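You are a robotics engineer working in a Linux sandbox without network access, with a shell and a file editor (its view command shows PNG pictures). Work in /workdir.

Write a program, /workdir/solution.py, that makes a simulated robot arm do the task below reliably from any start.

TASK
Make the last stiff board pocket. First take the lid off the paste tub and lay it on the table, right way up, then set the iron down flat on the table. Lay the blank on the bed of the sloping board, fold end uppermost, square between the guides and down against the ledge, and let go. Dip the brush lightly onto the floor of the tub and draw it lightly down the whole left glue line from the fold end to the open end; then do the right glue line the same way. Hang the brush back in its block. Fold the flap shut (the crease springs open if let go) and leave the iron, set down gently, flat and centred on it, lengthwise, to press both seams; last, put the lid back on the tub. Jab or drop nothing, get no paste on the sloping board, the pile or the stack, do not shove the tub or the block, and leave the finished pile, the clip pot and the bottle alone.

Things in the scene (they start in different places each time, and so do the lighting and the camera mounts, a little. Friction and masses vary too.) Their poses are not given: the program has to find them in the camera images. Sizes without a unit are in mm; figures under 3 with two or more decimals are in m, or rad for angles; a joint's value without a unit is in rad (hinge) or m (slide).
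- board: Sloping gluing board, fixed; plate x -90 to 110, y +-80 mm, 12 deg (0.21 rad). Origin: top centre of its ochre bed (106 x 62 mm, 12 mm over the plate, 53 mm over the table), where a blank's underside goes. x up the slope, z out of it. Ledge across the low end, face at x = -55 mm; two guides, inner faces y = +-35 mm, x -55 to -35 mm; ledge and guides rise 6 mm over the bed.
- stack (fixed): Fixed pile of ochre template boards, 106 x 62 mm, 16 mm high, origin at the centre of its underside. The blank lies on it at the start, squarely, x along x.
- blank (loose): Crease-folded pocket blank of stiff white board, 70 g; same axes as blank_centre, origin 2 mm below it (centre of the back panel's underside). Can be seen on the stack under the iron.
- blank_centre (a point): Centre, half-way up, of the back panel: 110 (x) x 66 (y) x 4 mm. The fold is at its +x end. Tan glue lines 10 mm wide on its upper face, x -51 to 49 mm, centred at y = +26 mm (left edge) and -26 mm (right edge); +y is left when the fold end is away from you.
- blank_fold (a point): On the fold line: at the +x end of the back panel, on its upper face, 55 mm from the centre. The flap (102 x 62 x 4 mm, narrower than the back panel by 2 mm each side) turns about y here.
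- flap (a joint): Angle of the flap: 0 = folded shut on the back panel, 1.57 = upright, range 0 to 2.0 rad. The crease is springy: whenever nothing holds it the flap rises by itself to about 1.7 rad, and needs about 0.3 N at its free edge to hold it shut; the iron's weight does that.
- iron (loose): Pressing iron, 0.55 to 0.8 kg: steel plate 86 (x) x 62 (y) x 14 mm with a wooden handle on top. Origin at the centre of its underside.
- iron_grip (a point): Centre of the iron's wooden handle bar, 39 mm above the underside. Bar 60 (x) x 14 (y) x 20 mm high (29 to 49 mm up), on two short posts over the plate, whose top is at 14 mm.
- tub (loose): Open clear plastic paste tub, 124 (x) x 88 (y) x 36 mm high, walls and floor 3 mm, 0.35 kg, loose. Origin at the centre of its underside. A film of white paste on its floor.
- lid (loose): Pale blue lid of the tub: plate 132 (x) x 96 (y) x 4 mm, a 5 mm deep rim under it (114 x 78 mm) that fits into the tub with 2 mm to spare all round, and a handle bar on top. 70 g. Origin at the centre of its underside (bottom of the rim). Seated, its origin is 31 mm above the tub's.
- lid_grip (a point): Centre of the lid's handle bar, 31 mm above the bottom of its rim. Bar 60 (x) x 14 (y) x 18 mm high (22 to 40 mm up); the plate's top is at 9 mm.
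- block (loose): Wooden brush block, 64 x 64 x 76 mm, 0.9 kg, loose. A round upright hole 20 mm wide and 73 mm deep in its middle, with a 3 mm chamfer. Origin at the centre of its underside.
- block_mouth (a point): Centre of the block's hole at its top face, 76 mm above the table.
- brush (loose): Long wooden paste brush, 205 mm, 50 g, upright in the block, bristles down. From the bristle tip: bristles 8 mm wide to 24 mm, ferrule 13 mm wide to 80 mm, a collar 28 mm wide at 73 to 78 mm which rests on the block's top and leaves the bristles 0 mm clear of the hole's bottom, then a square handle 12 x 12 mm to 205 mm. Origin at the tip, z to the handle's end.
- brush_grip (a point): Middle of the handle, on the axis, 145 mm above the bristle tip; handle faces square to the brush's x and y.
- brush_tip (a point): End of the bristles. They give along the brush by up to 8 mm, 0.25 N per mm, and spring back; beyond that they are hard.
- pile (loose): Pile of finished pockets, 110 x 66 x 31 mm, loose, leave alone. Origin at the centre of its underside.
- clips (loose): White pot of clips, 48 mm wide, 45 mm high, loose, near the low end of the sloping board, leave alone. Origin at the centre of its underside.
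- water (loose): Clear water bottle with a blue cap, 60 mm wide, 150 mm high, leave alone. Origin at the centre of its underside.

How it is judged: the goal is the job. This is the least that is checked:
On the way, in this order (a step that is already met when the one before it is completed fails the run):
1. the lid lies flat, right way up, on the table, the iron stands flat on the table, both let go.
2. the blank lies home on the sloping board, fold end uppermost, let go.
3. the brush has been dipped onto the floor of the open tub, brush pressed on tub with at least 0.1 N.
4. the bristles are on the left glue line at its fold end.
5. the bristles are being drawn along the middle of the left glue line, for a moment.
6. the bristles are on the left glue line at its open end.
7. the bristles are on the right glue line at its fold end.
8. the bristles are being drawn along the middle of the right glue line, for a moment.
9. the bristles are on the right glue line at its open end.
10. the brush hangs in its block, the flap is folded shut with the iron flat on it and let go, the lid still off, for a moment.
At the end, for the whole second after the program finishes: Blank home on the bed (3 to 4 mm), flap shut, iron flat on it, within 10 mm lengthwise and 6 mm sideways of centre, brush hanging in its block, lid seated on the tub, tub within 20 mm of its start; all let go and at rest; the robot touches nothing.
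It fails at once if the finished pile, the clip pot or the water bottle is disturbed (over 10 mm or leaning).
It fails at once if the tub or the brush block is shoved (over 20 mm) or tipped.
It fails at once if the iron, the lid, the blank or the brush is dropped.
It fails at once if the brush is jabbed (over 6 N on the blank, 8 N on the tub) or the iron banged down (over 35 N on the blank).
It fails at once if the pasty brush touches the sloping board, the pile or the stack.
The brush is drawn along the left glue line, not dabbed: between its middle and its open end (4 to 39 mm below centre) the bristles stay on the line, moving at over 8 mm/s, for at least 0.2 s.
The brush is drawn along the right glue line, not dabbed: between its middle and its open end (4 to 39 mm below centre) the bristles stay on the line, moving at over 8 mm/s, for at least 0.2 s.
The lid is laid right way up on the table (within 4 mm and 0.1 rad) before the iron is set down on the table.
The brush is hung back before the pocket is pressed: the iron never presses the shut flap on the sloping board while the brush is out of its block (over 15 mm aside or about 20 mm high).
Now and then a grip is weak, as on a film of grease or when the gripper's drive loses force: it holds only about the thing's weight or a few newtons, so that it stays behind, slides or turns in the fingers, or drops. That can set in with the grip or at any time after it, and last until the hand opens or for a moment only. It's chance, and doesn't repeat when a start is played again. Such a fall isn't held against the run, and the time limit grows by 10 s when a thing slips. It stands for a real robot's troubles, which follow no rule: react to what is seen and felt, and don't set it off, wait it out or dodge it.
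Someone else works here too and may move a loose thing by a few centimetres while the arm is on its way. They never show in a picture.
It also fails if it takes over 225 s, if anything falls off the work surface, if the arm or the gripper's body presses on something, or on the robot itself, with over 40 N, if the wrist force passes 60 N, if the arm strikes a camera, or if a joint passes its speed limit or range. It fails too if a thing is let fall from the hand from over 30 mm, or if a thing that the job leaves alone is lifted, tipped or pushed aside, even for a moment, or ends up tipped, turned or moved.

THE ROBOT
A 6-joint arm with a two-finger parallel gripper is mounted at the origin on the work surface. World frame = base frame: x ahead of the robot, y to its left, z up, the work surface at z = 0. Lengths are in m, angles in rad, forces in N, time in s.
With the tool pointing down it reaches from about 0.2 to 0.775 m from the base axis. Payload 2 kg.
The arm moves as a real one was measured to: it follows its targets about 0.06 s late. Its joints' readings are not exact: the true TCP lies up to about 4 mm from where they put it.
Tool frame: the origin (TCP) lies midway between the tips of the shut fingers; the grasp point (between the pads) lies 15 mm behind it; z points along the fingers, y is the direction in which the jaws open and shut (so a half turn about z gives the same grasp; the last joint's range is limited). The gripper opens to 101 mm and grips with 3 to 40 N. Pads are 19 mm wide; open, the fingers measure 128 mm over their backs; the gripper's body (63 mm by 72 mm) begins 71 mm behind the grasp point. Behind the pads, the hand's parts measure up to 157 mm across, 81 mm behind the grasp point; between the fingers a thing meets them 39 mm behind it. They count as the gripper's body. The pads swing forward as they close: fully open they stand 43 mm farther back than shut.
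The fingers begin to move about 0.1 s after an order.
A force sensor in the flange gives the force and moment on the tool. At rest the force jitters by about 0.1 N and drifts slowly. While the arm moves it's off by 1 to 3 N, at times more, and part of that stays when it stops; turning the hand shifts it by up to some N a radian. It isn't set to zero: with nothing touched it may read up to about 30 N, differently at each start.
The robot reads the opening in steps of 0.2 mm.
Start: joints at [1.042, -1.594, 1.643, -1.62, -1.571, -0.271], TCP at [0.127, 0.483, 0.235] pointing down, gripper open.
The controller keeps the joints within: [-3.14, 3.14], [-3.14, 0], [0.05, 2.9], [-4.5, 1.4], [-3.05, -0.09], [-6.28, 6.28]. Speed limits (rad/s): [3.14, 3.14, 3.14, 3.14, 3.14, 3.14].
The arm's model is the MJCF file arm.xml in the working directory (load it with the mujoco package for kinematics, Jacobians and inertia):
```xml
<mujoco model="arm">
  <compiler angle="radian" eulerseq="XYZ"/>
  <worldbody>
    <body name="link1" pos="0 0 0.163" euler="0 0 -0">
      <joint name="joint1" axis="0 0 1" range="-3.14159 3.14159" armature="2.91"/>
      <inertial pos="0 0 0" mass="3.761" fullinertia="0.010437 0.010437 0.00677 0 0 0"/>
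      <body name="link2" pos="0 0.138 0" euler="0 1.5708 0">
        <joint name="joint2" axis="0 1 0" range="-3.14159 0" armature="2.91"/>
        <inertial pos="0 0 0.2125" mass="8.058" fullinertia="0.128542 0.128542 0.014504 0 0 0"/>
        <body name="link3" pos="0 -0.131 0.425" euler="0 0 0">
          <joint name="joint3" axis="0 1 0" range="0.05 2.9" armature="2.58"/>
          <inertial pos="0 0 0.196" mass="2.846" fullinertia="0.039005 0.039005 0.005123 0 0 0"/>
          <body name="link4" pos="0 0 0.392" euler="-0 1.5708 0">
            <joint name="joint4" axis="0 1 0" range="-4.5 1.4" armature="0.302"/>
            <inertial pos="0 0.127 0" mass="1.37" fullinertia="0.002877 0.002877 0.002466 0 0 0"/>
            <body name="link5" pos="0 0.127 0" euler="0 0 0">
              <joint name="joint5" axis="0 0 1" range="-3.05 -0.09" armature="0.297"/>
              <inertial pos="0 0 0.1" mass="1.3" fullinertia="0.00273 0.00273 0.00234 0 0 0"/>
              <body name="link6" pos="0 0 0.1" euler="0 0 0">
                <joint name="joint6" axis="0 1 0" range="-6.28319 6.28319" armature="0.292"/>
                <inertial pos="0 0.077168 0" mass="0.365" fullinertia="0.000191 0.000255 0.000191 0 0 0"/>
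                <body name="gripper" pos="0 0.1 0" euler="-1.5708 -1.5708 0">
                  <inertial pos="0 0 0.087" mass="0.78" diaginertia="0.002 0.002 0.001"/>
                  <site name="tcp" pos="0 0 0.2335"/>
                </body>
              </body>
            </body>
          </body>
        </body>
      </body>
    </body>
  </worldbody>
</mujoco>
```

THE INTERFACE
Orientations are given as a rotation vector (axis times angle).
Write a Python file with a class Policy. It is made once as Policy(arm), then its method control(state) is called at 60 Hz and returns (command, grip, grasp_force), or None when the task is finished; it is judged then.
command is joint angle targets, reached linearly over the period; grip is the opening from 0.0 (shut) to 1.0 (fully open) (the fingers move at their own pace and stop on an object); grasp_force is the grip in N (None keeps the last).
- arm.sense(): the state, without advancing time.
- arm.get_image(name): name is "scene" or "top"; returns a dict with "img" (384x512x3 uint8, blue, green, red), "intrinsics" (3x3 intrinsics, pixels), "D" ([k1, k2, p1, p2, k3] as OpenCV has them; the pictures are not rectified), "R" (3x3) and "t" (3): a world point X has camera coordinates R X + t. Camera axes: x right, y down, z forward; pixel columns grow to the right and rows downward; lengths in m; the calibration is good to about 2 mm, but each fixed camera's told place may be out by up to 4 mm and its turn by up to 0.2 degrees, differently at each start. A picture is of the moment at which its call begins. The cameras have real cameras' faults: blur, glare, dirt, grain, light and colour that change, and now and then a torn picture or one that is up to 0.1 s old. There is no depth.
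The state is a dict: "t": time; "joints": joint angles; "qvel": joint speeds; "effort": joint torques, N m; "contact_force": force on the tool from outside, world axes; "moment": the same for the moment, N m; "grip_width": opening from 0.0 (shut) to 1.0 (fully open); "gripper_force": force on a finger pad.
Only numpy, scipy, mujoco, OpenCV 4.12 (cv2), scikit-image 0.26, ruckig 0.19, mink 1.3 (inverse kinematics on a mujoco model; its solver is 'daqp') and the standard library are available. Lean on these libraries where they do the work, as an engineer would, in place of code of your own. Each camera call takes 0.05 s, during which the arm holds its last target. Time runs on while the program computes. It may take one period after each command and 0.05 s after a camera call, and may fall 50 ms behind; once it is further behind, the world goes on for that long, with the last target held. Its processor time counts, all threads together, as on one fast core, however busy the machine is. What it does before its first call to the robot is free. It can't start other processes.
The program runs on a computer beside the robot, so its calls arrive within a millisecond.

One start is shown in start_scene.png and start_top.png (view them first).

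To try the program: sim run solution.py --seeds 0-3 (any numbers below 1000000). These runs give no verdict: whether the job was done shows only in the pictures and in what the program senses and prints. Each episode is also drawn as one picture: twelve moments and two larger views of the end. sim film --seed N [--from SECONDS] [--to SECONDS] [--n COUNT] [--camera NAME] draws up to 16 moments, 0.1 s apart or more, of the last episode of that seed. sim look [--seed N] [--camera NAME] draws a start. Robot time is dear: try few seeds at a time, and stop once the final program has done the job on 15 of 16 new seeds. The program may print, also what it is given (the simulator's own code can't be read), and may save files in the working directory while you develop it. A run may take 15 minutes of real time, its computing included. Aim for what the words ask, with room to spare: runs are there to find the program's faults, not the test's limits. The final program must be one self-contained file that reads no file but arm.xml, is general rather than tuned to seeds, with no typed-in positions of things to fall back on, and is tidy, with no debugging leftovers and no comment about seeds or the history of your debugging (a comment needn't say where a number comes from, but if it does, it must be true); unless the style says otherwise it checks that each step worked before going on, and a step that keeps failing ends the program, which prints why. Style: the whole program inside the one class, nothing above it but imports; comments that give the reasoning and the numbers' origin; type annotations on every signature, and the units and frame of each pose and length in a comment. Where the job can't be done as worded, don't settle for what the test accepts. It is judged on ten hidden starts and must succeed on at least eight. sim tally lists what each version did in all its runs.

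```bash
cd /workdir; ls -la; sim --help; sim run --help; sim film --help; sim look --help; nproc; python3 --version
```

View /workdir/start_scene.png

View /workdir/start_top.png

```text
total 476
drwxr-xr-x  3 agent agent   4096 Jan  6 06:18 .
drwxr-xr-x 23 root  root    4096 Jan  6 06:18 ..
-rw-r--r--  1 agent agent   1909 Jan  1  1970 arm.xml
drwxr-xr-x  2 agent agent   4096 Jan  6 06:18 pics
-rw-r--r--  1 agent agent 277917 Jan  1  1970 start_scene.png
-rw-r--r--  1 agent agent 188857 Jan  1  1970 start_top.png
usage: sim [-h] {run,look,film,tally} ...

positional arguments:
  {run,look,film,tally}

options:
  -h, --help            show this help message and exit
usage: sim run [-h] [--seeds SEEDS] [--film] program

positional arguments:
  program

options:
  -h, --help     show this help message and exit
  --seeds SEEDS
  --film
usage: sim film [-h] [--seed SEED] [--from START] [--to STOP] [--n N]
                [--camera CAMERA]

options:
  -h, --help       show this help message and exit
  --seed SEED
  --from START
  --to STOP
  --n N
  --camera CAMERA
usage: sim look [-h] [--seed SEED] [--camera CAMERA]

options:
  -h, --help       show this help message and exit
  --seed SEED
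  --camera CAMERA
4
Python 3.13.15
```

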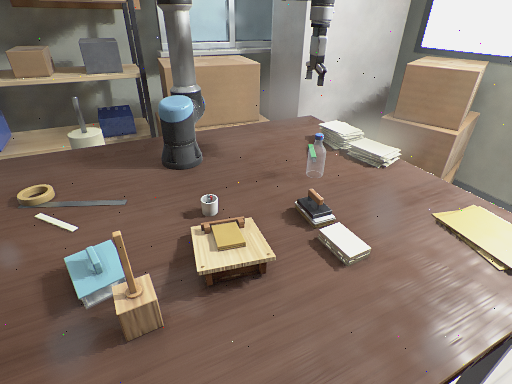

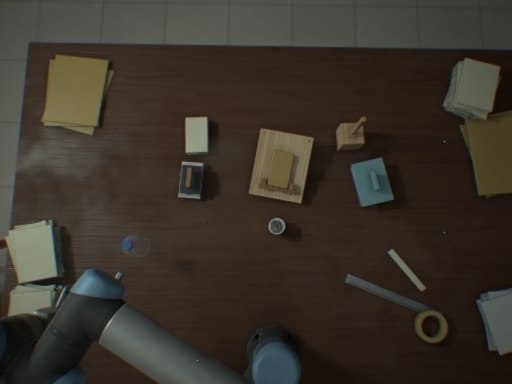

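```bash
cd /workdir; mkdir -p dev; cat > dev/grab.py <<'E'
import numpy as np, pickle, os, time
class Policy:
    def __init__(self, arm):
        self.arm=arm; self.n=0
    def control(self, s):
        if self.n==0:
            self.q=np.array(s['joints']); self.d={'s':s,'scene':[],'top':[]}
            print(s)
        self.n+=1
        if self.n<=8:
            for c in ('scene','top'): self.d[c].append(self.arm.get_image(c))
            return self.q,1.0,None
        for c in ('scene','top'):
            print({k:np.round(v,4).tolist() for k,v in self.d[c][0].items() if k!='img'})
        k=len([f for f in os.listdir('/workdir/dev') if f.startswith('g_')])
        pickle.dump(self.d,open('/workdir/dev/g_%d_%d.pkl'%(k,int(abs(self.d['top'][0]['t'][0])*1e6)),'wb'))
        return None
E
sim run dev/grab.py --seeds 0-1; ls dev pics
python3 -c "
import cv2
a=cv2.imread('start_scene.png')[120:350,40:400];b=cv2.imread('start_top.png')[90:270,110:420]
cv2.imwrite('dev/a.png',cv2.resize(a,None,fx=4,fy=4,interpolation=cv2.INTER_CUBIC))
cv2.imwrite('dev/b.png',cv2.resize(b,None,fx=5,fy=5,interpolation=cv2.INTER_CUBIC))"
```

View /workdir/dev/a.png

View /workdir/dev/b.png

```text
seed 0: ran (2.23 s)
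  peaks (forces smoothed over 0.04 s; joint_speed as a share of its limit): {'wrist_N': 0.03, 'joint_speed': 0.0}
  printed:
    {'t': 0.0, 'joints': array([ 1.041696, -1.5939  ,  1.6434  , -1.6203  , -1.5708  , -0.271308]), 'qvel': array([ 3.08942473e-04, -2.42821182e-04, -5.76381168e-04, -5.42066315e-04,
           -4.87747121e-04, -3.41049034e-05]), 'effort': array([ 2.75461210e-02, -2.14867044e+01, -2.25062369e+01, -2.42978098e+00,
           -5.87484070e-04,  1.24374779e-02]), 'contact_force': array([  4.27119795,   8.03691107, -13.45083244]), 'moment': array([ 0.20770221, -0.25942778, -0.08849535]), 'gripper_force': 0.0, 'grip_width': 1.0000992063492065}
    {'intrinsics': [[293.08, 0.0, 257.484], [0.0, 293.168, 186.324], [0.0, 0.0, 1.0]], 'D': [-0.0326, 0.0369, -0.0002, -0.0002, -0.0128], 'R': [[0.4478, 0.8941, 0.0035], [0.4989, -0.2466, -0.8308], [-0.742, 0.3738, -0.5565]], 't': [-0.2695, -0.1328, 1.0973]}
    {'intrinsics': [[428.312, 0.0, 255.5], [0.0, 428.312, 191.5], [0.0, 0.0, 1.0]], 'D': [0.0, 0.0, 0.0, 0.0, 0.0], 'R': [[-0.0059, -1.0, 0.0017], [-0.983, 0.0055, -0.1835], [0.1834, -0.0027, -0.983]], 't': [0.0551, 0.4904, 1.2279]}
seed 1: ran (2.23 s)
  peaks (forces smoothed over 0.04 s; joint_speed as a share of its limit): {'wrist_N': 0.03, 'joint_speed': 0.0}
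  printed:
    {'t': 0.0, 'joints': array([ 1.041696, -1.5939  ,  1.6434  , -1.6203  , -1.5708  , -0.271296]), 'qvel': array([-1.65187585e-04,  9.14074419e-05, -4.75257400e-04, -2.85248152e-04,
            8.31608832e-04,  5.64138347e-04]), 'effort': array([  0.03432238, -21.52768037, -22.4907711 ,  -2.42514041,
             0.03394281,   0.02903745]), 'contact_force': array([ 1.14921828, -7.78469178, -3.4717942 ]), 'moment': array([-0.08425024,  0.02753794, -0.08148125]), 'gripper_force': 0.0, 'grip_width': 1.0000992063492065}
    {'intrinsics': [[293.08, 0.0, 257.484], [0.0, 293.168, 186.324], [0.0, 0.0, 1.0]], 'D': [-0.0326, 0.0369, -0.0002, -0.0002, -0.0128], 'R': [[0.4841, 0.875, 0.0078], [0.4512, -0.242, -0.859], [-0.7497, 0.4194, -0.5119]], 't': [-0.2934, -0.1075, 1.0838]}
    {'intrinsics': [[428.312, 0.0, 255.5], [0.0, 428.312, 191.5], [0.0, 0.0, 1.0]], 'D': [0.0, 0.0, 0.0, 0.0, 0.0], 'R': [[-0.0199, -0.9998, -0.0035], [-0.9814, 0.0202, -0.1909], [0.191, -0.0003, -0.9816]], 't': [0.0751, 0.4882, 1.249]}
seed 0 drawn, picture: /workdir/pics/film_2_0.png
seed 1 drawn, picture: /workdir/pics/film_2_1.png
2 run
dev:
g_0_75069.pkl
g_1_55131.pkl
grab.py

pics:
film_2_0.png
film_2_1.png
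```

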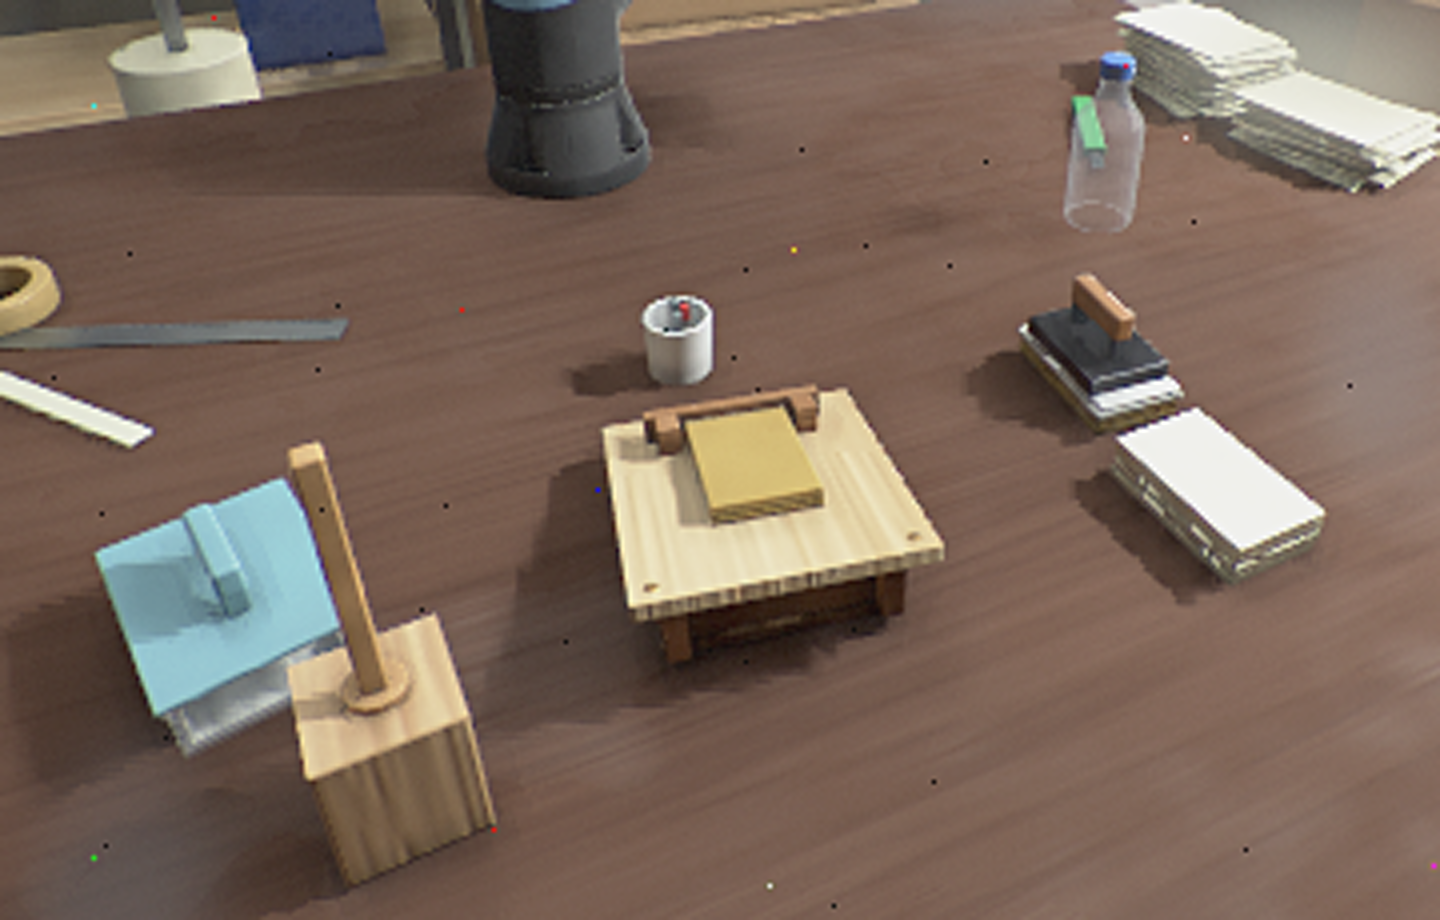

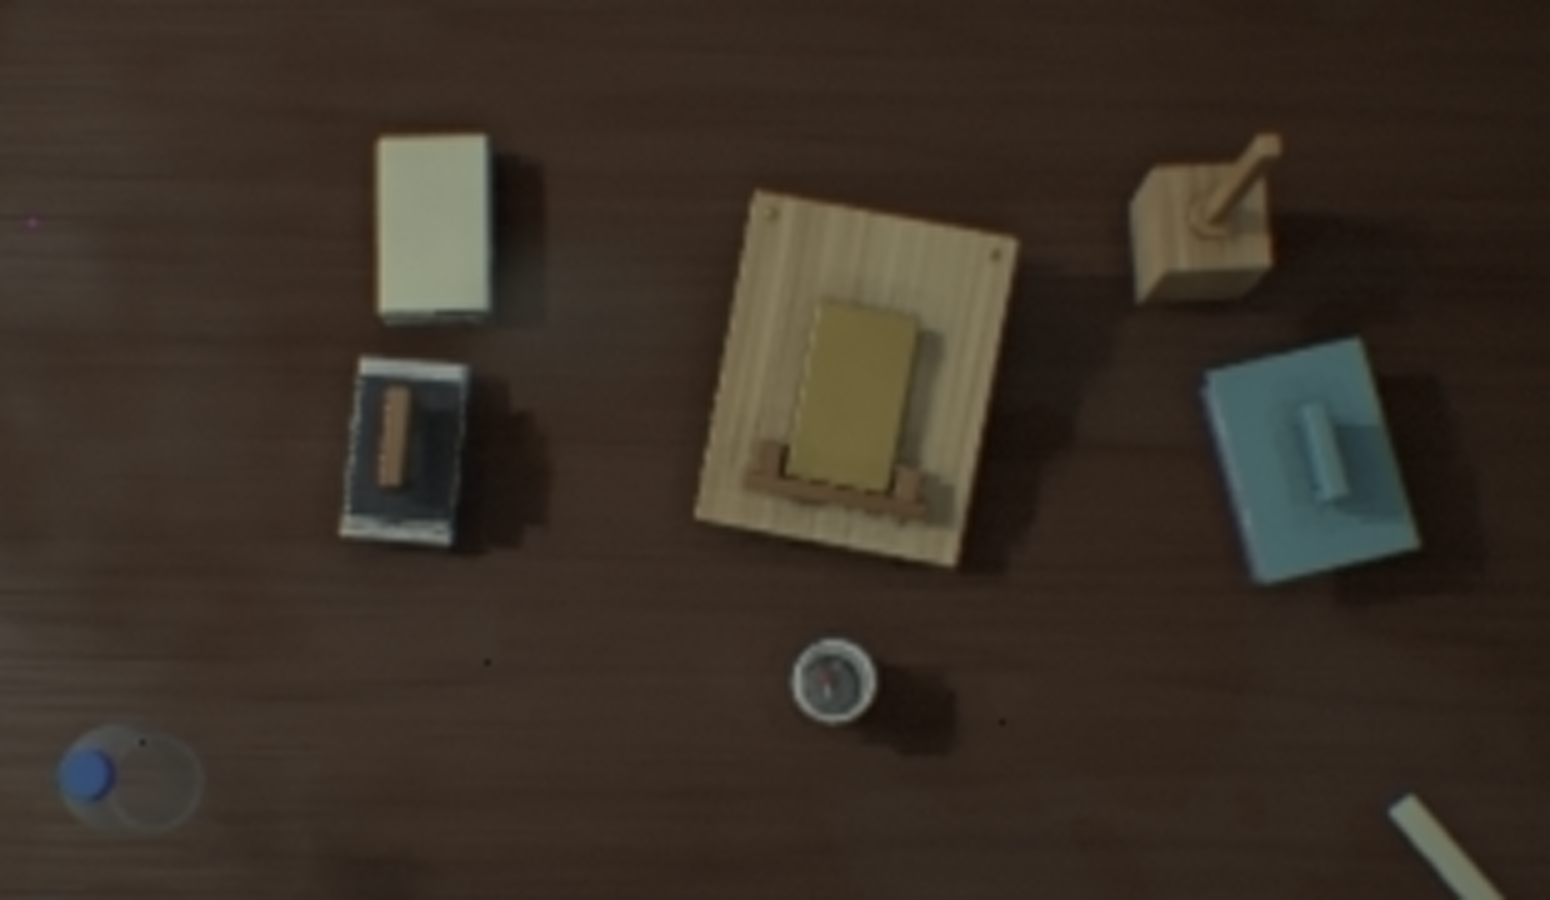

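```bash
cd /workdir; for s in 2 3 4 5 6 7 8 9 10 11 12 13; do sim look --seed $s --camera top; sim look --seed $s --camera scene; done; ls pics; sim look --seed 2 --camera foo; sim tally
```

View /workdir/pics/film_2_0.png

```text
picture: /workdir/pics/look_1.png
picture: /workdir/pics/look_2.png
picture: /workdir/pics/look_3.png
picture: /workdir/pics/look_4.png
picture: /workdir/pics/look_5.png
picture: /workdir/pics/look_6.png
picture: /workdir/pics/look_7.png
picture: /workdir/pics/look_8.png
picture: /workdir/pics/look_9.png
picture: /workdir/pics/look_10.png
picture: /workdir/pics/look_11.png
picture: /workdir/pics/look_12.png
picture: /workdir/pics/look_13.png
picture: /workdir/pics/look_14.png
picture: /workdir/pics/look_15.png
picture: /workdir/pics/look_16.png
picture: /workdir/pics/look_17.png
picture: /workdir/pics/look_18.png
picture: /workdir/pics/look_19.png
picture: /workdir/pics/look_20.png
picture: /workdir/pics/look_21.png
picture: /workdir/pics/look_22.png
picture: /workdir/pics/look_23.png
picture: /workdir/pics/look_24.png
film_2_0.png
film_2_1.png
look_1.png
look_10.png
look_11.png
look_12.png
look_13.png
look_14.png
look_15.png
look_16.png
look_17.png
look_18.png
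look_19.png
look_2.png
look_20.png
look_21.png
look_22.png
look_23.png
look_24.png
look_3.png
look_4.png
look_5.png
look_6.png
look_7.png
look_8.png
look_9.png
version 1, dev/grab.py: 2 runs, on seeds 0-1; peak wrist force 0 N, highest fall 0 mm, largest shift of a thing to be left alone 0 mm
The program as it stands hasn't run.
refused: cameras: scene, top
```

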